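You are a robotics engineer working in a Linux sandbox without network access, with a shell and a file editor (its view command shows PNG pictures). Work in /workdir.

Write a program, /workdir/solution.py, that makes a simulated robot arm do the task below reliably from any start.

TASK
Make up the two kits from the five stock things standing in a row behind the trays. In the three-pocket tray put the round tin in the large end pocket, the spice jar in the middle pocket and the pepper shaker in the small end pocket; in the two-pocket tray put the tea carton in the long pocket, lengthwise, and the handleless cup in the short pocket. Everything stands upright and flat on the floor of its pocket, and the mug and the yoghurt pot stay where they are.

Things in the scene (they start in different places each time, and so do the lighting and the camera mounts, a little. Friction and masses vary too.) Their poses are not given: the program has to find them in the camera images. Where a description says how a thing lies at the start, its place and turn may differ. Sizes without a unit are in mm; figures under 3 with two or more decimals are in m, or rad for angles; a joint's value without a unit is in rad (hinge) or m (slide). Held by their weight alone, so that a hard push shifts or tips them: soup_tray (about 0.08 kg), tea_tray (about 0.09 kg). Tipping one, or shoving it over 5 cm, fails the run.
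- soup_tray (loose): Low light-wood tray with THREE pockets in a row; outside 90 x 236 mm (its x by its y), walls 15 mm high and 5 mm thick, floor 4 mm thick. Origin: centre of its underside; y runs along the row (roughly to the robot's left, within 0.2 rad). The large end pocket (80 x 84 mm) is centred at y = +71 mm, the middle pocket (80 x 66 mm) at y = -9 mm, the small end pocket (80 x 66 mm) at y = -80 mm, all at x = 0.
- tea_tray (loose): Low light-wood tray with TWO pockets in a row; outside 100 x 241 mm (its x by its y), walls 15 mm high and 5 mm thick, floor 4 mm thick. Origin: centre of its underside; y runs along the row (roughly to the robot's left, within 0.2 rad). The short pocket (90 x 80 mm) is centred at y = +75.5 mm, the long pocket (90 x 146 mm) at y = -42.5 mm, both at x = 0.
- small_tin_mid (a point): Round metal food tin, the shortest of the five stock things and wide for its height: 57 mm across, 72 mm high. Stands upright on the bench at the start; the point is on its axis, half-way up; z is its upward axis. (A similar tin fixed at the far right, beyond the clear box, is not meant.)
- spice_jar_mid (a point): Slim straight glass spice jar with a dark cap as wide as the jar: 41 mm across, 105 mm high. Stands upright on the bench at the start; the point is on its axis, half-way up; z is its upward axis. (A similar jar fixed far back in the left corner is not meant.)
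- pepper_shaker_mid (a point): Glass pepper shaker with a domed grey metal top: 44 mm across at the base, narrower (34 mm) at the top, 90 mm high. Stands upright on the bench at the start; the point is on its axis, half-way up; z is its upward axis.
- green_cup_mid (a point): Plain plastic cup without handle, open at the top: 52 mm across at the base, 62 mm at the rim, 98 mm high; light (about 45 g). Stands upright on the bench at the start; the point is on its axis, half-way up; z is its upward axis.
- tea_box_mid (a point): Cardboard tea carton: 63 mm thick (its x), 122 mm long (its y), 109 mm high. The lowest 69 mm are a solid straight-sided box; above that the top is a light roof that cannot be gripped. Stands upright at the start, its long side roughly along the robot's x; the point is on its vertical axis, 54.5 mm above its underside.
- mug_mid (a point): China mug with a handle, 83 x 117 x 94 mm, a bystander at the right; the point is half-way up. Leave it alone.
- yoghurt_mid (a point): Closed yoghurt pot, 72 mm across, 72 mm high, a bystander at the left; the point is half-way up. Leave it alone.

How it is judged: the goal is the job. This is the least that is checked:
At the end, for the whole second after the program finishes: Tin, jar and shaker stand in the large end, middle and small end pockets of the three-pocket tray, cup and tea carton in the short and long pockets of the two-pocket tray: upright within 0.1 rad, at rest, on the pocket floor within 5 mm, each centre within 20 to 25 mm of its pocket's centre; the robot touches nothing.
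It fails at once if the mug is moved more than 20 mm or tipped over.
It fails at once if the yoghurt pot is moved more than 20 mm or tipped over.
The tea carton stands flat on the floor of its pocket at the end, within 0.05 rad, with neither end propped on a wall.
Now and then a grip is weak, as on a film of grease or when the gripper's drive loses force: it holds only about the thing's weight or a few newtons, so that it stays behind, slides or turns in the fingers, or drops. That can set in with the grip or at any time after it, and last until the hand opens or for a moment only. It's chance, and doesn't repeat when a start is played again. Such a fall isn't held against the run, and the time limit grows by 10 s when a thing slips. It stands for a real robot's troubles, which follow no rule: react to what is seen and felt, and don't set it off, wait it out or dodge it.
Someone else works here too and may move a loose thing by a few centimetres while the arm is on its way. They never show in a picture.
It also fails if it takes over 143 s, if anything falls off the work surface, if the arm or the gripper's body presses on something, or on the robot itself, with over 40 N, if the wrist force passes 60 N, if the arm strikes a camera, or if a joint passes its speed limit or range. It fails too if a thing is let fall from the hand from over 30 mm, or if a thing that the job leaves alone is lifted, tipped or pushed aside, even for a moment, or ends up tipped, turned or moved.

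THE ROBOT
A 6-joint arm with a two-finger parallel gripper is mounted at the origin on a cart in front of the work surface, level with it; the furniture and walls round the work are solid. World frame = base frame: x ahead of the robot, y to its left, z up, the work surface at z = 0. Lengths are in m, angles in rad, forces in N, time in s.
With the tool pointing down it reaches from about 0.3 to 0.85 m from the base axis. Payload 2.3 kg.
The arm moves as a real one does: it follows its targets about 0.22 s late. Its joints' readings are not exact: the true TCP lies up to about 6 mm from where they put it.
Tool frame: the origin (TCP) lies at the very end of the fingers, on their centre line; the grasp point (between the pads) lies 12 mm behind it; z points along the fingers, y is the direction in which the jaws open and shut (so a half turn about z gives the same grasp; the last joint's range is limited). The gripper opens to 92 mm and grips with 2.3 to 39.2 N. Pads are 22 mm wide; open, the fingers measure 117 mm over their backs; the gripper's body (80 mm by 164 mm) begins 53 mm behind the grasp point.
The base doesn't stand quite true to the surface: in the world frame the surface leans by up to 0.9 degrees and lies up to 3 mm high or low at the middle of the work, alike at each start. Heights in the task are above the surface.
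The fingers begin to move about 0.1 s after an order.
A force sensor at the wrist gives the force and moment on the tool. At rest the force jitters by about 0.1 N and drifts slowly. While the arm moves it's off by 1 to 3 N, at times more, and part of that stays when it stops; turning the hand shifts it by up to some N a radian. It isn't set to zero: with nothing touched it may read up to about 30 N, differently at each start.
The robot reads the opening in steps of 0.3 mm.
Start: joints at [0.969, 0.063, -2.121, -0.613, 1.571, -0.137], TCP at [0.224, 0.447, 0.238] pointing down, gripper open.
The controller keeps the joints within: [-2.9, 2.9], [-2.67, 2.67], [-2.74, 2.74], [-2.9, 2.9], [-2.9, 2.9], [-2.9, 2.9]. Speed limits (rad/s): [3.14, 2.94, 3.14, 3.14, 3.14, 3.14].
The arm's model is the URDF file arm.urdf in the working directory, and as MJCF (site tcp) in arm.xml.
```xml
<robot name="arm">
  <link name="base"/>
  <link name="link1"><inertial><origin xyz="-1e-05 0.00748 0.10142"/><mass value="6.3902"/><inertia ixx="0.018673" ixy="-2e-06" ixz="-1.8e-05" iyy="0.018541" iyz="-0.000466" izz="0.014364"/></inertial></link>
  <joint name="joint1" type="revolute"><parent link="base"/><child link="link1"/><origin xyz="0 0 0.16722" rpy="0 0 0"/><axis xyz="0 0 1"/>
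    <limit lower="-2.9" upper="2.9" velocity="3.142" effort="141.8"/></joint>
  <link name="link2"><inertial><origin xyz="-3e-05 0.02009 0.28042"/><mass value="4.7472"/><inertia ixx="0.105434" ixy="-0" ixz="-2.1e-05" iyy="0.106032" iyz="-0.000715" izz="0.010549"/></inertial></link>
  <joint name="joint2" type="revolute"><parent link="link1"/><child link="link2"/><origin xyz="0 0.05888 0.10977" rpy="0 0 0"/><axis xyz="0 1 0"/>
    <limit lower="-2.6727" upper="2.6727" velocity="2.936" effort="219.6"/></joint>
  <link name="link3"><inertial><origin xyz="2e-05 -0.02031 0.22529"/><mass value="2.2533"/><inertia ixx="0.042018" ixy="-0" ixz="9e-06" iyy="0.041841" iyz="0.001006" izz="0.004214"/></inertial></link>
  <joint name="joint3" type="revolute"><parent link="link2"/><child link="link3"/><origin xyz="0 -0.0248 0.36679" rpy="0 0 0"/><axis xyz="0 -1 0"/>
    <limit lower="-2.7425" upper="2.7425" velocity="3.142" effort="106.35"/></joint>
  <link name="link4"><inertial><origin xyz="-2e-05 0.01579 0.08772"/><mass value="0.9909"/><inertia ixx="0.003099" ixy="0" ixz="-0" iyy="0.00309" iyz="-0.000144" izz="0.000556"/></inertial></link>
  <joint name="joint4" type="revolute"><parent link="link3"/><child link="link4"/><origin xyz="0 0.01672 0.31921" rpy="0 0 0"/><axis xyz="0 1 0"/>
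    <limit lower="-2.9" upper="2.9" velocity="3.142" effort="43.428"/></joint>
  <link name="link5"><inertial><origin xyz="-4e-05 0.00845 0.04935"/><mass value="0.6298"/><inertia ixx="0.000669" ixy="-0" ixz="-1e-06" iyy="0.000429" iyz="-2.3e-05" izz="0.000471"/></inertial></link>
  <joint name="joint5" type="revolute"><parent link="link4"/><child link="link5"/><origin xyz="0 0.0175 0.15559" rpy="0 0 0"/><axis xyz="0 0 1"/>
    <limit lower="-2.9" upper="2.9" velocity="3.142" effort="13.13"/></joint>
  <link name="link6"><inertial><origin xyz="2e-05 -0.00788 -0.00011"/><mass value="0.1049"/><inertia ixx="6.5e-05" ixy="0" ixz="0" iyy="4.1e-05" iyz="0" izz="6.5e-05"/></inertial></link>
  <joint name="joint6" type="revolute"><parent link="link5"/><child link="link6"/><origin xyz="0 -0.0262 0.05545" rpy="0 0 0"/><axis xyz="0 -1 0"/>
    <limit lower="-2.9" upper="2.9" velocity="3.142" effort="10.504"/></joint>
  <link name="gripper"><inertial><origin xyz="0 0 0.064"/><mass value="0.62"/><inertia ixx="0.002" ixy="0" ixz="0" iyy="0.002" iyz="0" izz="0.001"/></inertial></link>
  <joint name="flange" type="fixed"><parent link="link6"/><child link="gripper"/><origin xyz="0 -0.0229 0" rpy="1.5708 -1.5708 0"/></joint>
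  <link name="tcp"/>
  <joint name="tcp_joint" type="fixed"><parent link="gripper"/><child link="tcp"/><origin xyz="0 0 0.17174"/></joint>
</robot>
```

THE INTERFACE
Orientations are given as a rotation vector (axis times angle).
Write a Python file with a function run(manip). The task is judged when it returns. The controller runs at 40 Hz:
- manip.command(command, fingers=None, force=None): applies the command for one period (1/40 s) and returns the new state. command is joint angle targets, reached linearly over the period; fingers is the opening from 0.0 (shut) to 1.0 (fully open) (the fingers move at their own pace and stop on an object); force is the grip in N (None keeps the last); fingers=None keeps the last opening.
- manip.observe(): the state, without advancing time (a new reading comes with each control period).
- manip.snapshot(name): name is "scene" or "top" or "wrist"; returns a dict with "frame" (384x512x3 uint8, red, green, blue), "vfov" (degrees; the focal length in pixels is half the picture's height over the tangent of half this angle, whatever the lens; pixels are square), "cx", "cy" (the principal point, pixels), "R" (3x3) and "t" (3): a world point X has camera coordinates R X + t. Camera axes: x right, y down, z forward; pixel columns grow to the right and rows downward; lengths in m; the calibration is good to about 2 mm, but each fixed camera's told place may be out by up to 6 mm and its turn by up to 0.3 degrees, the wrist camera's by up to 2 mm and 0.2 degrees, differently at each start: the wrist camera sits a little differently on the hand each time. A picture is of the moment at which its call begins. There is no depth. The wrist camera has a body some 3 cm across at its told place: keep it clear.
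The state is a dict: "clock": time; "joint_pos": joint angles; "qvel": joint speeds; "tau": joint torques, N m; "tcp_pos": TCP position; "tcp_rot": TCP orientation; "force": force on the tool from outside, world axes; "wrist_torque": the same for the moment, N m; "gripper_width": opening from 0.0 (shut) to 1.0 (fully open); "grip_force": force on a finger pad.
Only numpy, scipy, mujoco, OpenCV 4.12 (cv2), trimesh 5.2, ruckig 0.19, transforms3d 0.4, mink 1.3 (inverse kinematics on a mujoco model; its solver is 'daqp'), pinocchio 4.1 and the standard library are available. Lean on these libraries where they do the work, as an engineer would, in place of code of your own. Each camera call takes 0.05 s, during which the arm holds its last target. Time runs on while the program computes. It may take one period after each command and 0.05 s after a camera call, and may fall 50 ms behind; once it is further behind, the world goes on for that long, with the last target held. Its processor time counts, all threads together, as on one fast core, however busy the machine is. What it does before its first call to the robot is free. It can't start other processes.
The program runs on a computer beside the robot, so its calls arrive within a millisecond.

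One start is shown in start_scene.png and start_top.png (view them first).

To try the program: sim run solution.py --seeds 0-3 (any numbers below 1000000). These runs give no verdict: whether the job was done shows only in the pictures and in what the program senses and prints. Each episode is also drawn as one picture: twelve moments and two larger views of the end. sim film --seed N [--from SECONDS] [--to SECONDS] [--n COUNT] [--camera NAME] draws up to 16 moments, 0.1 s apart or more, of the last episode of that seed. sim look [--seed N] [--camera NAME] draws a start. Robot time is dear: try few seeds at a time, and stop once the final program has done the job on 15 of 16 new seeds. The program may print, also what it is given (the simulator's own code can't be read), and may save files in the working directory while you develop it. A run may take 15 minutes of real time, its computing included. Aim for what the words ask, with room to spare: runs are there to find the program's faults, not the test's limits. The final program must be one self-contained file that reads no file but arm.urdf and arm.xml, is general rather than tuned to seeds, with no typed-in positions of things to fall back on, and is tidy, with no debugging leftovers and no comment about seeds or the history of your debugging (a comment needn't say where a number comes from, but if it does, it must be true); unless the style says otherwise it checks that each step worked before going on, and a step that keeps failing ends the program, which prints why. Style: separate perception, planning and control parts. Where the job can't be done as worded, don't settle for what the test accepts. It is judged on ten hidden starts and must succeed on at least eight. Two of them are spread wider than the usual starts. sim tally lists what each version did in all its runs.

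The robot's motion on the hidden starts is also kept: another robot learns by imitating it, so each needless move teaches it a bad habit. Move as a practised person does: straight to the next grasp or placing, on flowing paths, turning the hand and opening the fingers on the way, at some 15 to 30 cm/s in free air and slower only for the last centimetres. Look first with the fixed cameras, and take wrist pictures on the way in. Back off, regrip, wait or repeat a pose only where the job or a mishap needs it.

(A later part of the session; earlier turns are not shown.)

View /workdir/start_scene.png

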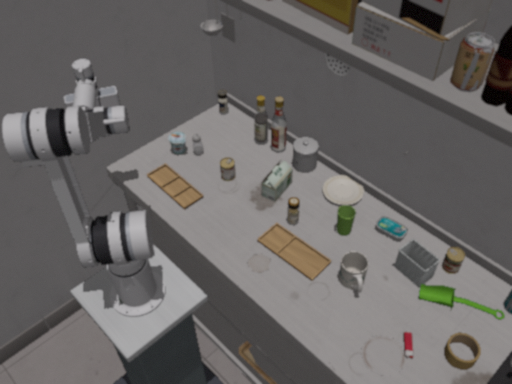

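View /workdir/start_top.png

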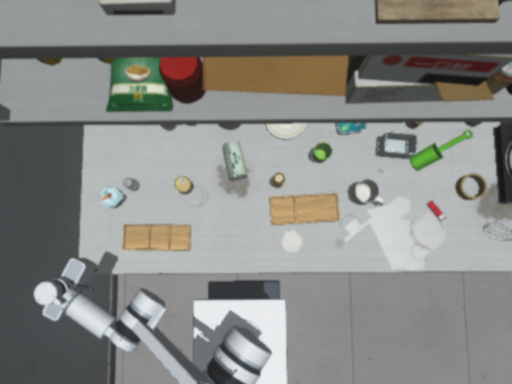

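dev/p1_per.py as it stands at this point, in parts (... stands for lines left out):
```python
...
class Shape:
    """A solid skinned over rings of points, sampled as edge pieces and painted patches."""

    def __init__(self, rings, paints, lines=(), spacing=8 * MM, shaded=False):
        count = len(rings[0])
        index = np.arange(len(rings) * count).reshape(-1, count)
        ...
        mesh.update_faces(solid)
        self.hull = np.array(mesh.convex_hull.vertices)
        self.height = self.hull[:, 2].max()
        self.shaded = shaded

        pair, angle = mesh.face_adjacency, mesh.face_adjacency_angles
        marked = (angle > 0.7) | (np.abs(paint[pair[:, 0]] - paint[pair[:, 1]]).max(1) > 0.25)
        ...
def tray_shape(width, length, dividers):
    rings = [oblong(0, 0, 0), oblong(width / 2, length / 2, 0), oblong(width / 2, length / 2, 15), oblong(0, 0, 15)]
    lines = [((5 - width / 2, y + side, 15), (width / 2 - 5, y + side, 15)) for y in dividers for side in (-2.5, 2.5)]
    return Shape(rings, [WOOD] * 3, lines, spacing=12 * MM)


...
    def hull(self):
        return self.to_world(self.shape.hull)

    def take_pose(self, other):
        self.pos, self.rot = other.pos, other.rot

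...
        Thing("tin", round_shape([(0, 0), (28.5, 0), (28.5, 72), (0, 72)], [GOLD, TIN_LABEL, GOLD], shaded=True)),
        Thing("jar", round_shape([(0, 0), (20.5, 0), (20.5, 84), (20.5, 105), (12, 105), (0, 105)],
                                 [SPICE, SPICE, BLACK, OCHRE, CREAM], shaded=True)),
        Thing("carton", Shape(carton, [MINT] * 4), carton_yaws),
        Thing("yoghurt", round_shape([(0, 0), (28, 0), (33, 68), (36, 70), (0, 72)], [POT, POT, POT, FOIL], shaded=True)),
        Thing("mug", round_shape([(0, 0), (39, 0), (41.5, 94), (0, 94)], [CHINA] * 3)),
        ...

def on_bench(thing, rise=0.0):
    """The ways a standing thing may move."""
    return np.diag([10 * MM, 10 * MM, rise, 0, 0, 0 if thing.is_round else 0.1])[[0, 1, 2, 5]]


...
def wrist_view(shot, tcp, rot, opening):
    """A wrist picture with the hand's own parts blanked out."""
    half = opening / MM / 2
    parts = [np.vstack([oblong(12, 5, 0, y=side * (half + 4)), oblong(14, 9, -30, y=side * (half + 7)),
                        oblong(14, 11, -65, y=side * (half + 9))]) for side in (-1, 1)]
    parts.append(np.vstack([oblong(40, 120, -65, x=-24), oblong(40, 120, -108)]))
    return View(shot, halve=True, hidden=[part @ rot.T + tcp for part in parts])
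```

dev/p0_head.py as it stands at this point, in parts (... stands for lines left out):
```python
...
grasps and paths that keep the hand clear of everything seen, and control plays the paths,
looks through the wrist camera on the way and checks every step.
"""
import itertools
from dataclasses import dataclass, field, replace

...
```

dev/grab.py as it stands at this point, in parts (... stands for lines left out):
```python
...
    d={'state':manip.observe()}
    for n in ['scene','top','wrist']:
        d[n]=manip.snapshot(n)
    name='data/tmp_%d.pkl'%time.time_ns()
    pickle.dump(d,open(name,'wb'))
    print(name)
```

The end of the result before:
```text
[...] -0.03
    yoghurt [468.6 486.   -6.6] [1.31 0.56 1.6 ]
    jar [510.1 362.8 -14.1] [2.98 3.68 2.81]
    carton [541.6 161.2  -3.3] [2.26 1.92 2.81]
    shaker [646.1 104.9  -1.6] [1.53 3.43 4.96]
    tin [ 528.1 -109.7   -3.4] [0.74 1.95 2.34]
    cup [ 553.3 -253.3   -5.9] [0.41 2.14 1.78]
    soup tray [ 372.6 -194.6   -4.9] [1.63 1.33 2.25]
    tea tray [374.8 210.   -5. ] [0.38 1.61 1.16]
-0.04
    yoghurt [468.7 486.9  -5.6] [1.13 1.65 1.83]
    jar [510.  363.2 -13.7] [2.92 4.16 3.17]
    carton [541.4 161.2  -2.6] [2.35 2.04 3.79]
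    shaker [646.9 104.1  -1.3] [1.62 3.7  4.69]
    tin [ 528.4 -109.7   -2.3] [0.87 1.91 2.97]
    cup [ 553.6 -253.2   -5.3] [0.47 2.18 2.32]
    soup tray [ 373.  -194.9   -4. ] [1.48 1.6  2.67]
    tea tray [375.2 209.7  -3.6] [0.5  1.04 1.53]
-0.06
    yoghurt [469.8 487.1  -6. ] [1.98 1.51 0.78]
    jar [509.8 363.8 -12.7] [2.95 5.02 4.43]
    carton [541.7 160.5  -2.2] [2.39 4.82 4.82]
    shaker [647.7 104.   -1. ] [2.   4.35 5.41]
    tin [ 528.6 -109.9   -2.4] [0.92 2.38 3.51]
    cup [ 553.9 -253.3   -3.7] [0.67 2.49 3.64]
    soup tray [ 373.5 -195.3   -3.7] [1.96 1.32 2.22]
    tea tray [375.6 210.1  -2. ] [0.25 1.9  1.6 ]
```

```bash
cd /workdir/dev; cat >> p1_per.py <<'E'
class World:
    """What is known of the things, kept up to date from wrist pictures."""

    def __init__(self, things):
        self.things = things
        self.trays = [thing for thing in things.values() if thing.dividers]
        self.bench, self.bench_weight = 0.0, 0.5
        self.held = None
        self.seen, self.missing = set(), set()    # the verdicts of the latest picture

    def others(self, *left_out):
        return [thing for thing in self.things.values() if thing not in left_out]

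    def tray_under(self, thing):
        return next((tray for tray in self.trays if tray is not thing and gap(footprint(tray), thing.middle) < 0), None)

    def rest(self, thing):
        """Put a thing's lowest point on the bench or on the floor of the tray it is in."""
        level = self.bench + (TRAY_FLOOR if self.tray_under(thing) else 0)
        thing.pos = thing.pos + UP * (level - thing.hull()[:, 2].min())

    def sight(self, view, thing):
        """The view with everything blanked out that stands between the camera and the thing."""
        def distance(other):
            return np.linalg.norm((other.middle - view.eye)[:2])
        return view, view.mask([other for other in self.others(thing, *self.trays)
                                if thing.dividers or other is self.held or distance(other) < distance(thing)])

    def update(self, view):
        self.seen, self.missing = set(), set()
        for thing in self.others(self.held):
            self.follow(view, thing)

    def follow(self, view, thing):
        """Correct a thing's pose if it is in sight, also when someone has moved it."""
        sight = self.sight(view, thing)
        in_sight = match(*sight, thing)[1][0]
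        if in_sight < (0.2 if thing.dividers else 0.4):
            return
        offsets = grid(span(0.054, 0.003), span(0.054, 0.003))
        far = np.linalg.norm(offsets, axis=1) > 15 * MM
        least_seen = 0.3 if thing.dividers else 0.5
        blocked = np.zeros(len(offsets), bool)
        for other in self.others(thing, self.held):
            if bool(other.dividers) == bool(thing.dividers):
                blocked |= gap(footprint(other), thing.middle + offsets) < 10 * MM
        best, best_score = None, 0.45
        for angle in (0,) if thing.is_round and thing.lean < 0.1 else (0, -0.1, 0.1, -0.2, 0.2, -0.3, 0.3):
            trial = thing.turned(about_z(angle))
            scores = match(*sight, trial, offsets, least_seen)[0] - 0.12 * far - blocked
            k = scores.argmax()
            trial = fit([sight], replace(trial, pos=trial.pos + offsets[k]), on_bench(thing))[0]
            score = match(*sight, trial, least_seen=least_seen)[0][0] - 0.12 * far[k] - 0.3 * abs(angle)
            if score > best_score:
                best, best_score = trial, score
            if best_score > thing.shape.good or in_sight < 0.5:
                break
        LOG('follow', thing.name, in_sight, best_score, None if best is None else (best.pos - thing.pos), thing.pos)
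        if best is None:
            if in_sight > 0.7:
                self.missing.add(thing)
            return
        self.seen.add(thing)
        if thing.dividers and np.linalg.norm(best.pos - thing.pos) > 15 * MM:
            for content in self.others(self.held, *self.trays):
                if self.tray_under(content) is thing:
                    content.pos, content.rot = best.to_world(thing.to_local(content.pos)), best.rot @ thing.rot.T @ content.rot
        thing.take_pose(best)
        if thing.dividers and self.held is None and in_sight > 0.6:
            self.measure_bench(sight, thing)

    def measure_bench(self, sight, tray):
        """A tray's apparent size tells how high the bench lies as the arm reckons."""
        level = fit([sight], tray, on_bench(tray, 20 * MM), reach=(2, 2))[0].pos[2]
        LOG('bench', level)
        self.bench_weight += 1
        rise = (level - self.bench) / self.bench_weight
        self.bench += rise
        for thing in self.things.values():
            thing.pos = thing.pos + UP * rise

    def in_hand(self, view, tcp, rot):
        """Where the held thing is seen to be, allowing for a slide and a turn between the pads: (score, copy)."""
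        thing = self.held
        sight = view, view.mask([])
        pads, jaws = tcp - PAD * rot[:, 2], rot[:, 1]
        down = unit(jaws * jaws[2] - UP)
        slides = np.arange(-0.009, 0.06, 0.0015)
        best, best_score = thing, -np.inf
        for angle in sorted(span(0.9, 0.1), key=abs):
            trial = thing.turned(Rotation.from_rotvec(angle * jaws).as_matrix(), pads)
            offsets = (slides[:, None, None] * down + span(0.006, 0.002)[:, None] * np.cross(down, jaws)).reshape(-1, 3)
            scores = match(*sight, trial, offsets, 0.3)[0] - 2 * np.linalg.norm(offsets, axis=1) - 0.3 * abs(angle)
            if scores.max() > best_score:
                best, best_score = replace(trial, pos=trial.pos + offsets[scores.argmax()]), scores.max()
            if best_score > thing.shape.good:
                break
        freedom = [[*(5 * MM * rot[:, 0]), 0, 0, 0], [*(5 * MM * rot[:, 2]), 0, 0, 0], [0, 0, 0, *(0.03 * jaws)],
                   [*(1 * MM * jaws), 0, 0, 0]]
        best = fit([sight], best, freedom)[0]
        return match(*sight, best, least_seen=0.3)[0][0], best


E
python - <<'E'
s=open('p1_per.py').read()
s=s.replace("""    def take_pose(self, other):""","""    def turned(self, rotation, pivot=None):
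        \"\"\"A copy turned about a point, by default its middle.\"\"\"
        pivot = self.middle if pivot is None else pivot
        return replace(self, pos=pivot + rotation @ (self.pos - pivot), rot=rotation @ self.rot)

    def take_pose(self, other):""")
s=s.replace("spacing=8 * MM, shaded=False)","spacing=8 * MM, shaded=False, good=0.7)").replace("        self.shaded = shaded\n","        self.shaded, self.good = shaded, good\n")
s=s.replace("spacing=12 * MM)","spacing=12 * MM, good=0.85)").replace("[MINT] * 4)","[MINT] * 4, good=0.6)")
s=s.replace("0 if thing.is_round else 0.1]","0 if thing.is_round and thing.lean < 0.1 else 0.1]")
s=s.replace("""np.vstack([oblong(40, 120, -65, x=-24), oblong(40, 120, -108)])""","""np.vstack([oblong(40, 120, -65, x=-27), oblong(40, 120, -108)])""")
s=s.replace("oblong(12, 5, 0, y=side * (half + 4)), oblong(14, 9, -30, y=side * (half + 7)),\n                        oblong(14, 11, -65, y=side * (half + 9))","oblong(9, 4, 0, y=side * (half + 4)), oblong(11, 7, -30, y=side * (half + 7)),\n                        oblong(13, 8, -65, y=side * (half + 8))")
open('p1_per.py','w').write(s)
s=open('p0_head.py').read()
s=s.replace("UP = np","PAD = 12 * MM                 # from the fingertips to the middle of the pads\nFULL_OPENING = 92 * MM\nTRAY_FLOOR, TRAY_WALL = 4 * MM, 15 * MM\nUP = np").replace("import itertools","import bisect\nimport itertools")
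s+="def LOG(*a):\n    pass\n\n\n"
open('p0_head.py','w').write(s)
E
cat > p2_plan.py <<'E'
# =============================================================================================
# Planning
# =============================================================================================
# A hand pose is [x, y, z, yaw, tilt]: the TCP, the heading of the camera's side of the hand,
# and the hand's lean towards that side.

@dataclass(frozen=True)
class Item:
    """Where a stock thing belongs and how it is gripped."""
    tray: str
    pocket: float         # y of the pocket's centre in the tray
    width: float          # between the pads
    grips: tuple          # heights of the pads' middle over its underside, the best first


KIT = {
    "tin": Item("soup tray", 71 * MM, 57 * MM, (52 * MM, 62 * MM)),
    "jar": Item("soup tray", -9 * MM, 41 * MM, (66 * MM, 76 * MM)),
    "shaker": Item("soup tray", -80 * MM, 38 * MM, (54 * MM, 66 * MM)),
    "cup": Item("tea tray", 75.5 * MM, 60 * MM, (68 * MM, 78 * MM)),
    "carton": Item("tea tray", -42.5 * MM, 61 * MM, (65 * MM,)),
}

# Keep-out zones of the work cell, as x0, x1, y0, y1, corner radius and height in mm.
FIXTURES = [
    (860, 900, -900, 900, 0, 700),      # back wall
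    (720, 860, -900, 600, 0, 30),       # low clutter along it
    (755, 860, -17, 83, 48, 115),       # canister
    (770, 860, 143, 207, 30, 160),      # bottles and their necks
    (758, 860, 227, 281, 25, 160),
    (786, 860, 158, 192, 16, 240),
    (768, 860, 237, 271, 16, 215),
    (775, 860, 480, 530, 24, 115),      # left corner
    (640, 860, -900, -490, 0, 105),     # right corner
]
MUG_REACH = 76 * MM                     # its handle may point anywhere
SIDE_ROOM, RELEASE_ROOM = 13 * MM, 8 * MM
CRUISE_EMPTY, CRUISE_LOADED = 128 * MM, 32 * MM

# Limits of speed, acceleration and jerk.
ACROSS, UP_DOWN, LADEN_UP_DOWN = (0.28, 0.7, 3.0), (0.2, 0.7, 3.5), (0.16, 0.5, 2.5)
CORRECTION, BRAKING = (0.2, 1.0, 7.0), (0.5, 2.0, 16.0)
TOUCH_SPEED, TOUCH_ABOVE = 0.012, 2.5 * MM


def hand_rotation(poses):
    poses = np.asarray(poses)
    return Rotation.from_euler("ZY", poses[..., 3:5]).as_matrix() * [1, -1, -1]


def hand_points(*openings):
    """Points on the fingers, the gripper's body, the camera and the wrist, in the tool frame."""
    parts = [grid([-0.012, 0, 0.012], [side * opening / 2, side * (opening / 2 + 0.013)], [0, -0.035])
             for opening in openings for side in (-1, 1)]
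    parts += [grid([-0.04, 0.04], span(0.082, 0.0164), [-0.065]), grid([-0.02, 0, 0.02], span(0.082, 0.0273), [-0.065]),
              grid([-0.04, 0.04], span(0.082, 0.041), [-0.115]), circle(17, -134, 8) + [0.073, 0.015, 0],
              circle(17, -166, 4) + [0.073, 0.015, 0], circle(40, -175, 8)]
    return np.vstack(parts)


def placed(points, poses):
    """Tool-frame points in the world, for each hand pose."""
    return points @ hand_rotation(poses).transpose(0, 2, 1) + poses[:, None, :3]


def obstacles(world, target):
    """Prisms to keep clear of, as (outline, top, room wanted)."""
    prisms = [((np.array([x0 + x1, y0 + y1]) * MM / 2, np.eye(2), (np.array([x1 - x0, y1 - y0]) / 2 - r) * MM, r * MM),
               world.bench + top * MM, 14 * MM) for x0, x1, y0, y1, r, top in FIXTURES]
    for thing in world.others(world.held):
        centre, axes, half, radius = outline = footprint(thing)
        if thing.dividers:
            walls = [([side * (half_x - 2.5 * MM), 0], [2.5 * MM, half_y])
                     for half_x, half_y in [thing.shape.hull[:, :2].max(0)] for side in (-1, 1)]
            half_x, half_y = thing.shape.hull[:, :2].max(0)
            walls += [([0, y], [half_x, 2.5 * MM]) for y in (*thing.dividers, half_y - 2.5 * MM, 2.5 * MM - half_y)]
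            prisms += [((thing.to_world(np.array([*at, 0]))[:2], thing.rot[:2, :2], np.array(size), 0),
                        thing.pos[2] + TRAY_WALL, 6 * MM) for at, size in walls]
            continue
        top = thing.hull()[:, 2].max()
        prisms.append((outline, top, 7 * MM if thing is target else 16 * MM))
        if thing.name == "mug":
            prisms.append(((centre, axes, half, MUG_REACH), top - 10 * MM, 4 * MM))
    return prisms


def nearby(prisms, points):
    """The prisms that come near a cloud of points."""
    low, high = points.reshape(-1, 3).min(0), points.reshape(-1, 3).max(0)
    middle, radius = (low + high) / 2, np.linalg.norm((high - low)[:2]) / 2
    return [(outline, top, room) for outline, top, room in prisms
            if top + room > low[2] and gap(outline, middle) < radius + room]


def crowding(points, prisms, bench):
    """For each set of points, a cost that grows as it comes closer to anything than is wanted."""
    cost = np.maximum(1 - (points[..., 2].min(1) - bench) / (6 * MM), 0) ** 2
    for outline, top, room in nearby(prisms, points):
        clear = np.maximum(gap(outline, points), (points[..., 2] - top) * 1.3).min(1)
        cost += (np.maximum(room - clear, 0) / (8 * MM)) ** 2 + 3 * (clear < 2 * MM)
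    return cost


class Kinematics:
    """Joint angles for hand poses."""

    def __init__(self):
        self.model = mujoco.MjModel.from_xml_path("arm.xml")
        self.arm = mink.Configuration(self.model)
        self.task = mink.FrameTask("tcp", "site", position_cost=1.0, orientation_cost=0.3, lm_damping=0.01)
        self.limits = [mink.ConfigurationLimit(self.model, min_distance_from_limits=0.015)]

    def solve(self, pose, start, rounds=4):
        """Joint angles near the given ones, and whether they reach the pose."""
        self.arm.update(start)
        self.task.set_target(mink.SE3.from_rotation_and_translation(mink.SO3.from_matrix(hand_rotation(pose)), pose[:3]))
        for _ in range(rounds):
            step = mink.solve_ik(self.arm, [self.task], 1.0, "daqp", damping=1e-6, limits=self.limits)
            self.arm.integrate_inplace(step / max(1, 2 * np.abs(step).max()), 1.0)
            if np.abs(self.task.compute_error(self.arm)).max() < 5e-5:
                return self.arm.q.copy(), True
        return self.arm.q.copy(), False

    def can_hold(self, pose, prisms, bench):
        """Whether the arm reaches the pose with its elbow up and its forearm clear."""
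        heading = np.arctan2(pose[1], pose[0])
        q, reached = self.solve(pose, np.array([heading, 0.4, -2.1, -0.9, np.pi / 2, heading - pose[3]]), rounds=14)
        if not reached or abs(q[5]) > 2.45 or not 0.4 < q[4] < 2.75:
            return False
        forearm = np.linspace(self.arm.data.body("link4").xpos, self.arm.data.body("link6").xpos, 6)
        return forearm[:, 2].min() > bench + 0.075 and all(
            np.maximum(gap(outline, forearm), forearm[:, 2] - top).min() > 0.06 for outline, top, _ in prisms)


@dataclass
class Hold:
    """A thing's pose in the tool frame."""
    pos: np.ndarray
    rot: np.ndarray

    @classmethod
    def of(cls, thing, tcp, rot):
        return cls((thing.pos - tcp) @ rot, rot.T @ thing.rot)

    def apply(self, thing, tcp, rot):
        thing.pos, thing.rot = tcp + rot @ self.pos, rot @ self.rot

    def points(self, thing):
        return np.vstack([thing.shape.hull, thing.shape.edge_at[::4]]) @ self.rot.T + self.pos


def pocket_of(world, thing):
    item = KIT[thing.name]
    return world.things[item.tray].to_world(np.array([0, item.pocket, TRAY_FLOOR]))


def heading_of(direction):
    return np.arctan2(direction[1], direction[0])


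def within_wrist(yaws, place):
    """The yaws as the last joint can take them over a place, leaving out those it cannot."""
    heading = heading_of(place)
    turns = (np.asarray(yaws) - heading + np.pi) % (2 * np.pi) - np.pi
    return heading + turns[np.abs(turns) < 2.45]


@dataclass
class Grasp:
    """A way to grip a thing, kept relative to it so that it follows when the thing is seen better."""
    point: np.ndarray         # the pads' middle, in the thing's frame
    yaw: float
    tilt: float
    opening: float
    cost: float

    def pose(self, thing):
        yaw = self.yaw
        if not (thing.is_round and thing.lean < 0.1):
            along = heading_of(thing.rot[:, 2] if thing.is_round else np.cross(UP, thing.rot[:, 0]))
            yaw += (along - yaw + np.pi / 2) % np.pi - np.pi / 2
        down = -np.array([np.cos(yaw) * np.sin(self.tilt), np.sin(yaw) * np.sin(self.tilt), np.cos(self.tilt)])
        return np.array([*(thing.to_world(self.point) + PAD * down), yaw, self.tilt])


def grasps_of(thing):
    item = KIT[thing.name]
    if thing.is_round:
        yaws, tilts, shifts = np.arange(-np.pi, np.pi, np.pi / 15), (0, -0.25, 0.25), (0,)
    else:
        yaws, tilts, shifts = heading_of(thing.rot[:, 1]) + np.array([0, np.pi]), (0,), span(0.024, 0.012)
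    return [Grasp(np.array([0, shift, height]), yaw, tilt, item.width + 2 * room,
                  0.4 * rank + 6 * abs(tilt) + 40 * abs(shift) + 100 * (SIDE_ROOM - room))
            for yaw in within_wrist(yaws, thing.pos) for tilt in tilts for shift in shifts
            for rank, height in enumerate(item.grips) for room in (SIDE_ROOM, RELEASE_ROOM)]


def setting_pose(hold, spot, yaw):
    """The hand pose that stands the held thing upright on a spot."""
    angles = [yaw, -np.arctan2(hold.rot[0, 2], -hold.rot[2, 2])]
    return np.array([*(spot - hand_rotation([0, 0, 0, *angles]) @ hold.pos), *angles])


def setting_yaws(world, thing, hold):
    tray = world.things[KIT[thing.name].tray]
    if thing.is_round:
        return within_wrist(np.arange(-np.pi, np.pi, np.pi / 15), pocket_of(world, thing))
    level = hand_rotation(setting_pose(hold, tray.pos, 0)) @ hold.rot
    return within_wrist(heading_of(tray.rot[:, 1]) - heading_of(level[:, 1]) + np.array([0, np.pi]), pocket_of(world, thing))


def settings_of(world, thing, hold, yaw_now, prisms):
    """Hand poses that stand the thing in its pocket, as (cost, pose), the best first."""
    spot, tray = pocket_of(world, thing), world.things[KIT[thing.name].tray]
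    poses = np.array([setting_pose(hold, spot, yaw) for yaw in setting_yaws(world, thing, hold)])
    hand = placed(hand_points(KIT[thing.name].width + 2 * RELEASE_ROOM), poses)
    facing_off_tray = np.maximum(np.c_[np.cos(poses[:, 3]), np.sin(poses[:, 3])] @ (spot - tray.pos)[:2], 0)
    costs = crowding(hand, prisms, world.bench) + 0.5 * np.abs(poses[:, 3] - yaw_now) + 12 * facing_off_tray
    return sorted(zip(costs, poses), key=lambda option: option[0])


def choose_setting(world, kinematics, thing, hold, yaw_now):
    """The best reachable way to set the thing in its pocket: (cost, pose), or None."""
    prisms = [prism for prism in obstacles(replace_held(world, thing), None)]
    return next((option for option in settings_of(world, thing, hold, yaw_now, prisms)
                 if option[0] < 12 and kinematics.can_hold(option[1], prisms, world.bench)), None)


def replace_held(world, thing):
    import copy
    world = copy.copy(world)
    world.held = thing
    return world


def choose_grasp(world, kinematics, thing, yaw_now, tries=6):
    """The grasp that leaves most room, at the thing and at its pocket, for the least turning of the hand."""
    grasps, prisms = grasps_of(thing), obstacles(world, thing)
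    poses = np.array([grasp.pose(thing) for grasp in grasps])
    costs = np.array([grasp.cost for grasp in grasps]) + 0.4 * np.abs(poses[:, 3] - yaw_now)
    for opening in {grasp.opening for grasp in grasps}:
        these = np.array([grasp.opening == opening for grasp in grasps])
        costs[these] += crowding(placed(hand_points(opening), poses[these]), prisms, world.bench)
    best_cost, best = np.inf, None
    for k in np.argsort(costs):
        if costs[k] > best_cost or (best and tries <= 0):
            break
        tries -= 1
        if kinematics.can_hold(poses[k], prisms, world.bench):
            setting = choose_setting(world, kinematics, thing, Hold.of(thing, poses[k, :3], hand_rotation(poses[k])), poses[k, 3])
            if setting and costs[k] + setting[0] < best_cost:
                best_cost, best = costs[k] + setting[0], grasps[k]
    if best is None:
        raise Failure(f"there is no way to take the {thing.name} to its pocket")
    LOG('grasp', thing.name, best, best_cost)
    return best


def choose_order(world, names, start):
    """The order of work with the shortest ways, the most room to grip and the least in the way."""
    things = {name: world.things[name] for name in names}
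    at = {name: thing.pos[:2] for name, thing in things.items()}
    to = {name: pocket_of(world, thing)[:2] for name, thing in things.items()}

    def in_way(name, place):
        line = np.linspace(at[name], to[name], 20)
        return 0.12 * (np.linalg.norm(line - place, axis=1).min() < 0.065)

    def crowds(name, other):
        outline = footprint(things[other])
        return 4 * max(0.075 - gap(outline, at[name]), 0) * things[other].shape.height / things[name].shape.height

    before = {(a, b): in_way(a, at[b]) + crowds(a, b) + in_way(b, to[a]) for a, b in itertools.permutations(names, 2)}

    def cost(order):
        stops = [start[:2]] + [to[name] for name in order]
        return (sum(np.linalg.norm(at[name] - stop) for name, stop in zip(order, stops))
                + sum(before[pair] for pair in itertools.combinations(order, 2)))

    return list(min(itertools.permutations(names), key=cost))


def stroke(start, goal, limits, end_speed=0.0):
    """A jerk-limited move along one axis from (place, speed, acceleration): one such row a period."""
    order, path = ruckig.InputParameter(1), ruckig.Trajectory(1)
    order.current_position, order.current_velocity, order.current_acceleration = ([value] for value in start)
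    order.max_velocity, order.max_acceleration, order.max_jerk = ([value] for value in limits)
    order.target_velocity = [end_speed]
    if goal is None:
        order.control_interface = ruckig.ControlInterface.Velocity
    else:
        order.target_position = [goal]
    ruckig.Ruckig(1).calculate(order, path)
    return np.array([path.at_time(DT * (i + 1)) for i in range(int(path.duration / DT) + 1)])[:, :, 0]


def padded(rows, count):
    """The rows made to a given number, by repeating the last."""
    return rows[np.minimum(np.arange(count), len(rows) - 1)]


def extent(change):
    """The size of changes of pose, turns counted as the way they swing the hand's edge."""
    return np.linalg.norm(change * [1, 1, 0, 0.07, 0.07], axis=-1)


def sweep(start, goal, limits, via=None):
    """Hand poses from rest to rest along a line, or along a curve drawn towards a point."""
    u = np.linspace(0, 1, 60)[:, None]
    curve = start + u * (goal - start)
    if via is not None:
        curve[:, :2] += 2 * u * (1 - u) * (via - (start[:2] + goal[:2]) / 2)
    way = np.r_[0, np.cumsum(np.linalg.norm(np.diff(curve, axis=0) * [1, 1, 0, 0.15, 0.3], axis=1) + 1e-9)]
    along = stroke((0, 0, 0), way[-1], limits)[:, 0]
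    return np.column_stack([np.interp(along, way, column) for column in curve.T])


class Move:
    """A flowing path of hand poses: up, across and down overlap as far as the surroundings allow."""

    def __init__(self, start, goal, points, prisms, cruise, laden=False, lead=0.0):
        self.start, self.goal, self.points, self.cruise = start, goal, points, cruise
        self.limits, self.end_speed = (LADEN_UP_DOWN, -TOUCH_SPEED) if laden else (UP_DOWN, 0.0)
        self.index, self.climb = 0, np.array([[start[2], 0, 0]])
        level = sweep(start, goal, ACROSS)
        need = self.heights_needed(level, prisms)
        if laden and need.max() > cruise + 0.03:
            level, need = self.way_round(level, need, prisms)
        rise = self.rise(need)
        wait = next(n for n in itertools.count(round(lead / DT)) if (padded(rise, n + len(need))[n:, 0] >= need - 1e-6).all())
        self.lay(np.vstack([np.tile(start, (wait, 1)), level]), np.r_[np.full(wait, -np.inf), need], rise)

    def way_round(self, level, need, prisms):
        """A low curve round what stands in the way, if that is better than lifting the load over it."""
        a, b = self.start[:2], self.goal[:2]
        aside = unit(b - a)[::-1] * [1, -1]
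        best = len(level) * DT + 12 * need.max(), level, need
        for along, bulge in itertools.product((0.2, 0.5, 0.8), (-0.08, 0.08, -0.16, 0.16)):
            level = sweep(self.start, self.goal, ACROSS, a + along * (b - a) + bulge * aside)
            if np.hypot(level[:, 0], level[:, 1]).min() >= min(0.37, np.hypot(*a), np.hypot(*b)) - MM and level[:, 0].min() > 0.31:
                need = self.heights_needed(level, prisms)
                best = min(best, (len(level) * DT + 12 * need.max() + abs(bulge), level, need), key=lambda way: way[0])
        return best[1:]

    def heights_needed(self, level, prisms):
        """The least height of the TCP at each pose of a level path."""
        ends = [(end[2], extent(level - end)) for end in (self.start, self.goal)]
        need = np.minimum(self.cruise, np.min([z + 0.4 * np.sqrt(way) for z, way in ends], axis=0))
        coarse = level[::2] * [1, 1, 0, 1, 1]
        points = placed(self.points, coarse)
        over = np.full(len(coarse), -np.inf)
        for outline, top, room in nearby(prisms, points + UP * need.min()):
            clash = np.where(gap(outline, points) < room, top + min(room, 15 * MM) - points[..., 2], -np.inf)
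            over = np.maximum(over, np.minimum(clash.max(1), 0.26))
        over = np.repeat(over, 2)[:len(level)]
        need = np.maximum(need, np.maximum(over, padded(over[1:], len(over)) if len(over) > 1 else over))
        return np.minimum(need, np.min([z + 50 * way for z, way in ends], axis=0))

    def rise(self, need, limits=None):
        now = self.climb[self.index]
        return stroke(now, max(need.max() + 15 * MM, now[0] if now[1] >= 0 else -np.inf), limits or self.limits)

    def lay(self, level, need, rise):
        """Start coming down as early as the heights needed allow."""
        rise = np.vstack([self.climb[self.index], padded(rise, max(len(rise), len(need)))])
        need = np.minimum(np.r_[-np.inf, need], rise[:len(need) + 1, 0])

        def heights(k):
            return np.vstack([rise[:k + 1], stroke(rise[k], self.goal[2], self.limits, self.end_speed)])

        k = bisect.bisect(range(len(need) - 1), 0, key=lambda k: (padded(heights(k), len(need))[:, 0] >= need - 0.5 * MM).all())
        climb = heights(k)
        count = max(len(climb), len(need))
        self.level = padded(np.vstack([self.pose if self.index else self.start, level]), count)
        self.climb, self.index = padded(climb, count), 0

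    def retarget(self, goal, prisms, points=None):
        """Bend the rest of the path to a new goal. False if the hand is already too low for that."""
        change, self.goal = goal - self.goal, goal
        self.points = self.points if points is None else points
        extra, level = sweep(0 * change, change, CORRECTION), self.level[min(self.index + 1, len(self.level) - 1):]
        count = max(len(extra), len(level))
        level = padded(level, count) + padded(extra, count)
        moving = np.flatnonzero(extent(level - goal) > 1e-6)
        level = level[:moving[-1] + 2 if len(moving) else 1]
        need = self.heights_needed(level, prisms)
        rise = self.rise(need, BRAKING if extent(change) > 8 * MM and self.climb[self.index, 1] < 0 else None)
        if extent(change) > 8 * MM and (padded(rise, len(need))[:, 0] < need - 10 * MM).any():
            return False
        here = self.pose
        self.lay(level, need, rise)
        self.level[0] = here
        return True

    def pose_at(self, index):
        index = min(index, len(self.level) - 1)
        x, y, _, yaw, tilt = self.level[index]
        return np.array([x, y, self.climb[index, 0], yaw, tilt])

    @property
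    def pose(self):
        return self.pose_at(self.index)

    @property
    def left(self):
        """Periods to go."""
        return len(self.level) - 1 - self.index

    def periods_until_below(self, z):
        """Periods until the path comes down through a height for good."""
        above = np.flatnonzero(self.climb[:, 0] > z)
        return (above[-1] if len(above) else self.climb[:, 0].argmax()) - self.index

    def advance(self, periods=1):
        self.index = min(self.index + periods, len(self.level) - 1)

    def stopping(self):
        """Hand poses that bring the path to rest quickly."""
        before, now, after = (self.pose_at(max(self.index + i, 0)) for i in (-1, 0, 1))
        scales = [1, 1, 1, 5, 5]
        axes = [stroke(state, None, np.multiply(BRAKING, scale))[:, 0]
                for *state, scale in zip(now, (now - before) / DT, 0 * now, scales)]
        return np.column_stack([padded(axis, max(map(len, axes))) for axis in axes])


E
cat > p3_ctl.py <<'E'
# =============================================================================================
# Control
# =============================================================================================

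GRIP_FORCE = 14.0
BUMP_FORCE, TOUCH_FORCE = 9.0, 2.0


class Mishap(Exception):
    """A step did not work, but may if it is tried again."""


class Arm:
    """The robot, driven by hand poses."""

    def __init__(self, manip, kinematics):
        self.manip, self.kinematics = manip, kinematics
        self.state = manip.observe()
        self.joints = np.array(self.state["joint_pos"])
        self.pose = np.array([*self.tcp, heading_of(self.rot[:, 0]), 0.0])
        self.opening, self.force = FULL_OPENING, GRIP_FORCE
        self.forces = [np.array(self.state["force"])]

    @property
    def tcp(self):
        return np.array(self.state["tcp_pos"])

    @property
    def rot(self):
        return Rotation.from_rotvec(self.state["tcp_rot"]).as_matrix()

    @property
    def width(self):
        return self.state["gripper_width"] * FULL_OPENING

    @property
    def clock(self):
        return self.state["clock"]

    @property
    def push(self):
        """The force that has come on the hand just now; the sensor's offset and drift drop out."""
        return self.forces[-1] - np.median(self.forces[-12:], axis=0)

    def step(self, pose=None):
        if pose is not None:
            self.pose = pose
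            change = self.kinematics.solve(pose, self.joints)[0] - self.joints
            self.joints = self.joints + change / max(1, np.abs(change).max() / (4.5 * DT))
        self.state = self.manip.command(self.joints, fingers=min(self.opening / FULL_OPENING, 1.0), force=self.force)
        self.forces = self.forces[-20:] + [np.array(self.state["force"])]

    def wait_until(self, condition, seconds):
        for _ in range(round(seconds / DT)):
            if condition():
                return True
            self.step()
        return condition()

    def look(self):
        """A wrist picture; the arm's state stays that of the picture's moment until the next step."""
        self.state = self.manip.observe()
        return wrist_view(self.manip.snapshot("wrist"), self.tcp, self.rot, self.width)


class Job:
    def __init__(self, manip, kinematics, things):
        self.kinematics, self.arm, self.world = kinematics, Arm(manip, kinematics), World(things)
        self.hold = None
        self.last_look = -np.inf
        self.just_set = None

    def play(self, move, wants_look):
        """Drive along a move. Yields a wrist view in periods in which one is wanted, else None."""
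        while move.left:
            move.advance()
            if wants_look():
                # The target stands still during a picture: leading by a period evens that out.
                self.arm.step(move.pose_at(move.index + 1))
                view = self.arm.look()
                self.last_look = self.arm.clock
                move.advance(2)
                yield view
            else:
                self.arm.step(move.pose)
                yield None
            if np.linalg.norm(self.arm.push) > BUMP_FORCE and not (self.hold and move.left < 4):
                self.stop(move)
                raise Mishap("the hand met something")

    def stop(self, move):
        for pose in move.stopping():
            self.arm.step(pose)

    def look_due(self, *deadlines, every=0.5):
        """Look at each deadline, given in periods from now, and at intervals before the first."""
        since = self.arm.clock - self.last_look
        if any(-3 <= periods <= 0 for periods in deadlines):
            return since > 0.15
        return since >= every and 8 < deadlines[0] < 55

    def approach(self, thing):
        """Bring the open fingers round a thing, correcting the path by what the wrist camera sees."""
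        arm, world = self.arm, self.world
        grasp = choose_grasp(world, self.kinematics, thing, arm.pose[3])
        planned_at, confirmed = thing.middle, False
        while True:
            move = Move(arm.pose, grasp.pose(thing), hand_points(arm.opening, grasp.opening),
                        obstacles(world, thing), world.bench + CRUISE_EMPTY)
            clear = max(world.bench + 0.115, 0) if self.just_set else -np.inf

            def gate():
                return move.periods_until_below(thing.hull()[:, 2].max() + 30 * MM)

            def wants_look():
                leaving = self.just_set and arm.tcp[2] > self.just_set.hull()[:, 2].max() - 10 * MM
                return leaving or self.look_due(gate(), move.left - 6)

            for view in self.play(move, wants_look):
                if arm.tcp[2] > clear or gate() < 20:
                    arm.opening = grasp.opening
                if view is None:
                    continue
                self.just_set = None
                world.update(view)
                confirmed = thing in world.seen or (confirmed and thing not in world.missing)
                if gate() < 0 and not confirmed:
                    self.stop(move)
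                    raise Mishap(f"the {thing.name} is not where it was")
                if gate() > -4 and np.linalg.norm(thing.middle - planned_at) > 15 * MM:
                    grasp, planned_at = choose_grasp(world, self.kinematics, thing, move.goal[3]), thing.middle
                goal = grasp.pose(thing)
                if gate() < -4 and extent(goal - move.goal) < 4 * MM:
                    continue
                if not move.retarget(goal, obstacles(world, thing)):
                    self.stop(move)
                    break
            else:
                return

    def grip(self, thing):
        arm, world, item = self.arm, self.world, KIT[thing.name]
        arm.wait_until(lambda: np.linalg.norm(arm.tcp - arm.pose[:3]) < 4 * MM, 0.5)
        arm.opening, arm.force = 0.0, GRIP_FORCE
        arm.wait_until(lambda: arm.state["grip_force"] > 0.6 * GRIP_FORCE or arm.width < item.width - 10 * MM, 0.7)
        LOG('grip', thing.name, arm.width, arm.state["grip_force"], arm.tcp - arm.pose[:3])
        if abs(arm.width - item.width) > 7 * MM:
            raise Mishap(f"the fingers did not close on the {thing.name}")
        view = arm.look()
        self.last_look = arm.clock
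        world.held, self.grip_width = thing, arm.width
        jaws = arm.rot[:, 1]
        if not thing.is_round:
            turn = (heading_of(jaws) - heading_of(thing.rot[:, 0]) + np.pi / 2) % np.pi - np.pi / 2
            thing.take_pose(thing.turned(about_z(turn)))
        thing.pos = thing.pos - jaws * ((thing.middle - arm.tcp) @ jaws)
        self.hold = Hold.of(thing, arm.tcp, arm.rot)
        self.check_hold(view)

    def check_hold(self, view):
        arm, thing = self.arm, self.world.held
        self.hold.apply(thing, arm.tcp, arm.rot)
        score, seen = self.world.in_hand(view, arm.tcp, arm.rot)
        now = Hold.of(seen, arm.tcp, arm.rot)
        LOG('hold', thing.name, score, (seen.middle - thing.middle) @ arm.rot, np.arctan2(now.rot[0, 2], -now.rot[2, 2]), arm.width, arm.state["grip_force"], arm.tcp)

    def carry(self, thing):
        """Take the held thing to just above the floor of its pocket."""
        arm, world = self.arm, self.world
        setting = choose_setting(world, self.kinematics, thing, self.hold, arm.pose[3])
        yaw, lifted = setting[1][3], False

        def goal():
            turn = min(setting_yaws(world, thing, self.hold), key=lambda option: abs(option - yaw))
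            return setting_pose(self.hold, pocket_of(world, thing) + UP * TOUCH_ABOVE, yaw if thing.is_round else turn)

        while True:
            points = np.vstack([hand_points(self.grip_width), self.hold.points(thing)])
            move = Move(arm.pose, goal(), points, obstacles(world, None), goal()[2] + CRUISE_LOADED, laden=True,
                        lead=0.0 if lifted else 0.42)

            def wants_look():
                if not lifted:
                    return arm.tcp[2] > move.start[2] + 6 * MM
                return self.look_due(move.periods_until_below(move.goal[2] + 28 * MM)) or (
                    arm.clock - self.last_look > 0.6 and move.left > 30)

            for view in self.play(move, wants_look):
                if arm.width < self.grip_width - 8 * MM:
                    self.stop(move)
                    raise Mishap(f"the {thing.name} slipped out of the hand")
                if view is None:
                    continue
                lifted = True
                self.check_hold(view)
                world.update(view)
                if not move.retarget(goal(), obstacles(world, None)):
                    self.stop(move)
                    break
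            else:
                return

    def set_down(self, thing):
        """Lower the thing until the floor is felt, and let go."""
        arm, world = self.arm, self.world
        expected = arm.pose[2] - TOUCH_ABOVE
        while arm.push[2] < TOUCH_FORCE or arm.tcp[2] > expected + 5 * MM:
            if arm.pose[2] < expected - 8 * MM:
                break
            arm.step(arm.pose - [0, 0, TOUCH_SPEED * DT, 0, 0])
        LOG('touch', thing.name, arm.tcp[2] - expected, arm.push)
        self.hold.apply(thing, arm.tcp, arm.rot)
        arm.opening = arm.width + 2 * RELEASE_ROOM
        arm.step(np.array([*arm.pose[:2], arm.tcp[2], *arm.pose[3:]]))
        if not arm.wait_until(lambda: arm.width > self.grip_width + 3 * MM, 1.0):
            raise Failure("the fingers do not open")
        world.held, self.hold, self.just_set = None, None, thing
        thing.take_pose(thing.turned(Rotation.align_vectors(UP, thing.rot[:, 2])[0].as_matrix()))
        world.rest(thing)

    def withdraw(self):
        arm = self.arm
        for z in stroke((arm.pose[2], 0, 0), max(arm.pose[2], self.world.bench + 0.15), UP_DOWN)[:, 0]:
            arm.step(np.array([*arm.pose[:2], z, *arm.pose[3:]]))
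        self.world.update(arm.look())

    def work(self):
        arm, world = self.arm, self.world
        survey(*(View(arm.manip.snapshot(name)) for name in ("top", "scene")), world.things)
        for name in choose_order(world, list(KIT), arm.pose):
            thing = world.things[name]
            LOG('approach', name)
            self.approach(thing)
            self.grip(thing)
            self.carry(thing)
            self.set_down(thing)
        self.withdraw()
        for name, item in KIT.items():
            LOG('final', name, (world.things[name].pos - pocket_of(world, world.things[name])) @ world.things[item.tray].rot)


def run(manip):
    kinematics, things = Kinematics(), make_things()
    try:
        Job(manip, kinematics, things).work()
    except (Failure, Mishap) as failure:
        print(f"Stopped: {failure}.")
E
cat > rec.py <<'E'

import pickle as _pk, time as _tm, traceback as _tb
_run = run
_EV = []; _CLK = [0.0]
def LOG(*a): _EV.append((_CLK[0],) + tuple(str(x) if isinstance(x, Grasp) else x for x in a))
class _Rec:
    def __init__(s, m): s.m = m; s.log = []; s.shots = []
    def command(s, q, fingers=None, force=None):
        st = s.m.command(q, fingers=fingers, force=force); s.log.append((np.array(q), fingers, force, st)); _CLK[0] = st['clock']; return st
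    def observe(s): return s.m.observe()
    def snapshot(s, n):
        st = s.m.observe(); c = s.m.snapshot(n); s.shots.append((n, c, st)); return c
def run(manip):
    r = _Rec(manip)
    try: _run(r)
    except Exception: print(_tb.format_exc())
    finally:
        name = 'data/tmp_%d.pkl' % _tm.time_ns(); _pk.dump(dict(log=r.log, shots=r.shots, ev=_EV), open(name, 'wb')); print(name)
E
cat > mk.sh <<'E'
cd /workdir/dev; cat p0_head.py p1_per.py p2_plan.py p3_ctl.py > sol.py; cat sol.py rec.py > solrec.py
E
cat > ev.py <<'E'
from util import *
import sys
np.set_printoptions(precision=1)
d=load(sys.argv[1]); full=len(sys.argv)>2
t0,t1=(float(sys.argv[2]),float(sys.argv[3])) if len(sys.argv)>3 else (0,999)
def f(x):
    if isinstance(x,np.ndarray): return str(np.round(x*1000,1))
    if isinstance(x,(float,np.floating)): return '%.4f'%x if abs(x)<.1 else '%.2f'%x
    return str(x)
for e in d['ev']:
    if not t0<=e[0]<=t1: continue
    if not full and (e[1]=='bench' or e[1]=='follow' and (e[3]<.7 if e[5] is None else np.linalg.norm(e[5])<(.016 if e[0]<15 else .008))): continue
    print('%.2f'%e[0],*map(f,e[1:]))
E
cat > fake.py <<'E'
# kinematic dry run on stored start pictures: catches crashes and shows timing without robot time
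import sys,os; sys.path.insert(0,'/workdir/dev'); os.chdir('/workdir')
from util import *
import sol,time
from sol import *
class Fake:
    def __init__(s,d):
        s.d=d; s.m=mujoco.MjModel.from_xml_path('arm.xml'); s.x=mujoco.MjData(s.m); s.q=[d['state']['joint_pos']]*9; s.t=0; s.w=1.; s.f=1.; s.log=[]; s.block=0; s.last=time.process_time(); s.slow=[]
    def observe(s):
        s.x.qpos[:]=s.q[-9]; mujoco.mj_kinematics(s.m,s.x)
        return dict(clock=s.t,joint_pos=s.q[-9],tcp_pos=s.x.site_xpos[0].copy(),tcp_rot=Rotation.from_matrix(s.x.site_xmat[0].reshape(3,3)).as_rotvec(),force=np.zeros(3),gripper_width=s.w,grip_force=14.*(s.f==0 and s.w<=s.block))
    def command(s,q,fingers=None,force=None):
        dt=time.process_time()-s.last
        if dt>.045: s.slow.append((round(s.t,2),round(dt,3)))
        s.q.append(np.array(q)); s.t+=DT; s.f=s.f if fingers is None else fingers; s.w=max(s.w+np.clip(s.f-s.w,-.035,.035),s.block if s.f==0 else 0); o=s.observe(); s.log.append((q,fingers,force,o)); s.last=time.process_time(); return o
    def snapshot(s,n):
        s.command(s.q[-1]); s.command(s.q[-1]); return s.d[n]
def upd(self,view): self.seen=set(self.things.values()); self.missing=set()
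World.update=upd; World.in_hand=lambda self,*a:(1.,replace(self.held))
og=Job.grip
def grip(self,thing,*a): self.arm.manip.block=KIT[thing.name].width/.092; return og(self,thing,*a)
Job.grip=grip
if __name__=='__main__':
  for i in range(int(sys.argv[1]),int(sys.argv[2])):
    f=Fake(load(f's_{i}')); ev=[]; sol.LOG=lambda *a: ev.append((f.t,)+a); run(f)
    Q=np.array(f.q); Q=cv2.blur(Q,(1,5)); X=np.array([l[3]['tcp_pos'] for l in f.log])
    print(i,'T %.1f'%f.t,'qv %.2f'%(np.abs(np.diff(Q,axis=0)).max()*40),'q3 %.2f q6 %.2f'%(Q[:,2].min(),np.abs(Q[:,5]).max()),'slow',f.slow[1:])
    print('   ',*['%s(y%.1f t%.2f h%.0f o%.0f c%.1f)'%(e[2],e[3].yaw,e[3].tilt,e[3].point[2]*1e3,e[3].opening*1e3,e[4]) for e in ev if e[1]=='grasp'])
    pickle.dump(dict(log=f.log,ev=[],shots=[('top',f.d['top'],None)]),open(f'/workdir/data/f_{i}.pkl','wb'))
E
sh mk.sh; export OPENBLAS_NUM_THREADS=1; python fake.py 0 24
```

```text
0 T 31.4 qv 1.43 q3 -2.67 q6 0.76 slow [(0.1, 0.535), (8.43, 0.091)]
    tin(y-0.0 t0.00 h52 o83 c0.5) cup(y-0.2 t0.00 h68 o86 c0.0) carton(y-0.5 t0.00 h65 o87 c1.1) shaker(y-1.0 t0.00 h54 o64 c0.6) jar(y0.2 t0.00 h66 o67 c0.4)
1 T 32.8 qv 1.44 q3 -2.67 q6 2.43 slow [(0.1, 0.553), (2.42, 0.108), (27.67, 0.133)]
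    jar(y1.0 t0.00 h66 o67 c0.0) tin(y1.5 t0.00 h52 o83 c1.0) cup(y0.8 t0.00 h68 o86 c0.7) carton(y0.5 t0.00 h65 o87 c0.7) shaker(y1.7 t0.00 h54 o64 c0.5)
2 T 33.0 qv 1.59 q3 -2.60 q6 1.91 slow [(0.1, 0.608), (2.92, 0.098), (9.65, 0.141), (22.12, 0.099)]
    carton(y-0.0 t0.00 h65 o87 c1.2) tin(y0.8 t0.00 h52 o83 c0.7) cup(y-0.6 t0.00 h68 o86 c0.4) jar(y-0.8 t0.00 h66 o67 c0.2) shaker(y-0.4 t0.00 h54 o64 c1.5)
3 T 36.4 qv 1.64 q3 -2.64 q6 2.29 slow [(0.1, 0.53), (3.15, 0.182), (10.48, 0.097), (24.57, 0.087)]
    shaker(y1.0 t0.00 h54 o64 c0.0) carton(y-0.2 t0.00 h65 o87 c2.3) jar(y1.5 t0.00 h66 o67 c0.0) cup(y1.5 t0.00 h68 o86 c0.9) tin(y1.5 t0.00 h52 o83 c0.9)
4 T 33.7 qv 1.66 q3 -2.71 q6 1.98 slow [(0.1, 0.578), (22.6, 0.046), (28.45, 0.084)]
    tin(y1.3 t0.00 h52 o83 c0.8) jar(y0.4 t0.00 h66 o67 c0.4) carton(y-0.0 t0.00 h65 o87 c1.0) cup(y1.5 t0.00 h68 o86 c0.9) shaker(y1.5 t0.00 h54 o64 c0.4)
5 T 33.0 qv 2.00 q3 -2.52 q6 1.56 slow [(0.1, 0.547), (3.55, 0.097), (9.75, 0.053), (15.38, 0.062), (21.45, 0.082)]
    shaker(y-0.0 t0.00 h54 o64 c0.4) tin(y-1.5 t0.00 h52 o83 c0.6) jar(y-1.5 t0.00 h66 o67 c0.1) carton(y0.3 t0.00 h65 o87 c1.2) cup(y0.6 t0.00 h68 o86 c1.0)
6 T 31.5 qv 1.36 q3 -2.45 q6 1.99 slow [(0.1, 0.529), (14.2, 0.055)]
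    cup(y0.6 t0.00 h68 o86 c0.6) tin(y-0.0 t0.00 h52 o83 c0.0) jar(y0.4 t0.00 h66 o67 c0.3) carton(y0.2 t0.00 h65 o87 c0.9) shaker(y1.5 t0.00 h54 o64 c0.5)
7 T 30.8 qv 1.49 q3 -2.64 q6 1.48 slow [(0.1, 0.542), (7.95, 0.169)]
    cup(y0.6 t0.00 h68 o86 c0.5) shaker(y0.2 t0.00 h54 o64 c0.0) tin(y-0.2 t0.00 h52 o83 c0.2) jar(y-0.6 t0.00 h66 o67 c0.4) carton(y-0.8 t0.00 h65 o87 c0.9)
8 T 32.1 qv 1.65 q3 -2.63 q6 2.10 slow [(0.1, 0.509), (3.32, 0.079), (15.03, 0.108)]
    carton(y0.0 t0.00 h65 o87 c1.2) cup(y1.5 t0.00 h68 o86 c0.9) shaker(y1.5 t0.00 h54 o64 c0.0) tin(y1.0 t0.00 h52 o83 c0.7) jar(y0.8 t0.00 h66 o67 c0.3)
9 T 31.8 qv 1.72 q3 -2.49 q6 2.25 slow [(0.1, 0.564), (14.23, 0.13), (21.02, 0.096)]
    carton(y2.7 t0.00 h65 o87 c1.1) shaker(y1.7 t0.00 h54 o64 c0.0) cup(y1.7 t0.00 h68 o86 c0.9) tin(y1.3 t0.00 h52 o83 c0.8) jar(y0.8 t0.00 h66 o67 c0.3)
10 T 30.9 qv 2.07 q3 -2.61 q6 2.24 slow [(0.1, 0.568), (26.17, 0.124)]
    tin(y0.6 t0.00 h52 o83 c0.6) carton(y-0.1 t0.00 h65 o87 c0.9) jar(y1.7 t0.00 h66 o67 c0.0) cup(y1.0 t0.00 h68 o86 c1.0) shaker(y1.5 t0.00 h54 o64 c0.6)
11 T 34.3 qv 1.59 q3 -2.65 q6 2.07 slow [(0.1, 0.649), (15.8, 0.094), (28.97, 0.127)]
    tin(y0.6 t0.00 h52 o83 c0.6) carton(y0.3 t0.00 h65 o87 c0.8) jar(y1.5 t0.00 h66 o67 c0.0) cup(y1.5 t0.00 h68 o86 c0.9) shaker(y1.5 t0.00 h54 o64 c0.4)
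12 T 35.9 qv 1.35 q3 -2.58 q6 2.34 slow [(0.1, 0.523), (16.73, 0.048), (23.25, 0.199)]
    jar(y1.0 t0.00 h66 o67 c0.0) cup(y0.6 t0.00 h68 o86 c0.6) carton(y-0.3 t0.00 h65 o87 c0.9) shaker(y1.5 t0.00 h54 o64 c0.5) tin(y1.5 t0.00 h52 o83 c0.9)
13 T 30.3 qv 1.86 q3 -2.27 q6 1.13 slow [(0.1, 0.518), (13.7, 0.055)]
    tin(y0.4 t0.00 h52 o83 c0.6) shaker(y-0.0 t0.00 h66 o64 c0.4) jar(y0.6 t0.00 h66 o67 c0.3) cup(y0.2 t0.00 h68 o86 c0.4) carton(y-0.4 t0.00 h65 o87 c1.0)
14 T 32.4 qv 1.43 q3 -2.64 q6 2.26 slow [(0.1, 0.551), (2.57, 0.07), (26.4, 0.145)]
    tin(y1.3 t0.00 h52 o83 c0.6) carton(y-0.0 t0.00 h65 o87 c0.9) jar(y1.9 t0.00 h66 o67 c0.3) shaker(y1.7 t0.00 h54 o64 c0.5) cup(y1.7 t0.00 h68 o86 c0.9)
15 T 29.7 qv 1.92 q3 -2.49 q6 2.21 slow [(0.1, 0.498), (25.0, 0.057)]
    jar(y1.0 t0.00 h66 o67 c0.0) tin(y-0.4 t0.00 h52 o83 c1.1) shaker(y-1.5 t0.00 h66 o64 c1.3) cup(y-1.5 t0.00 h68 o86 c0.0) carton(y-0.2 t0.00 h65 o87 c1.4)
16 T 31.8 qv 1.93 q3 -2.48 q6 2.28 slow [(0.1, 0.558), (3.12, 0.138), (10.5, 0.059)]
    shaker(y1.0 t0.00 h66 o64 c0.4) cup(y0.2 t0.00 h68 o86 c0.4) carton(y0.3 t0.00 h65 o87 c0.7) jar(y1.5 t0.00 h76 o67 c0.5) tin(y1.5 t0.00 h52 o83 c0.9)
17 T 33.2 qv 1.93 q3 -2.60 q6 2.30 slow [(0.1, 0.514), (9.25, 0.065), (28.27, 0.097)]
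    shaker(y1.0 t0.00 h54 o64 c0.0) carton(y-0.3 t0.00 h65 o87 c1.5) tin(y1.0 t0.00 h52 o83 c0.8) cup(y-0.6 t0.00 h68 o86 c0.4) jar(y-0.8 t0.00 h66 o67 c0.1)
18 T 32.7 qv 1.58 q3 -2.39 q6 1.96 slow [(0.1, 0.529), (8.88, 0.081)]
    cup(y0.6 t0.00 h68 o86 c0.5) shaker(y-0.0 t0.00 h66 o64 c0.4) jar(y0.4 t0.00 h66 o67 c0.3) carton(y-0.7 t0.00 h65 o87 c1.5) tin(y-1.5 t0.00 h52 o83 c0.0)
19 T 33.0 qv 1.96 q3 -2.50 q6 2.27 slow [(0.1, 0.519), (2.75, 0.193), (10.28, 0.067), (16.15, 0.069), (28.37, 0.073)]
    shaker(y1.0 t0.00 h54 o64 c0.0) jar(y1.0 t0.00 h66 o67 c0.0) carton(y-0.3 t0.00 h65 o87 c1.5) tin(y1.7 t0.00 h52 o83 c0.9) cup(y1.7 t0.00 h68 o86 c0.9)
20 T 33.4 qv 1.77 q3 -2.51 q6 2.39 slow [(0.1, 0.521), (15.08, 0.132), (22.0, 0.158)]
    carton(y0.3 t0.00 h65 o87 c1.0) shaker(y1.5 t0.00 h54 o64 c0.1) cup(y1.0 t0.00 h68 o86 c0.8) jar(y1.0 t0.00 h66 o67 c0.0) tin(y1.3 t0.00 h52 o83 c0.9)
21 T 33.6 qv 1.85 q3 -2.53 q6 2.19 slow [(0.1, 0.532), (16.65, 0.051), (29.07, 0.054)]
    jar(y1.0 t0.00 h66 o67 c0.0) carton(y-0.4 t0.00 h65 o87 c1.5) cup(y1.5 t0.00 h68 o86 c0.9) shaker(y1.5 t0.00 h54 o64 c0.4) tin(y0.8 t0.00 h52 o83 c1.2)
22 T 32.3 qv 1.55 q3 -2.58 q6 2.20 slow [(0.1, 0.534), (2.9, 0.205)]
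    shaker(y1.5 t0.00 h54 o64 c0.1) jar(y1.5 t0.00 h66 o67 c0.0) tin(y1.3 t0.00 h52 o83 c0.9) carton(y0.4 t0.00 h65 o87 c1.0) cup(y2.1 t0.00 h68 o86 c1.0)
23 T 33.6 qv 1.85 q3 -2.56 q6 2.28 slow [(0.1, 0.636), (8.6, 0.071), (15.4, 0.055), (21.15, 0.104), (28.42, 0.102)]
    shaker(y1.0 t0.00 h54 o64 c0.0) carton(y-0.5 t0.00 h65 o87 c1.6) cup(y1.5 t0.00 h68 o86 c0.9) jar(y1.5 t0.00 h66 o67 c0.0) tin(y1.0 t0.00 h52 o83 c1.0)
```

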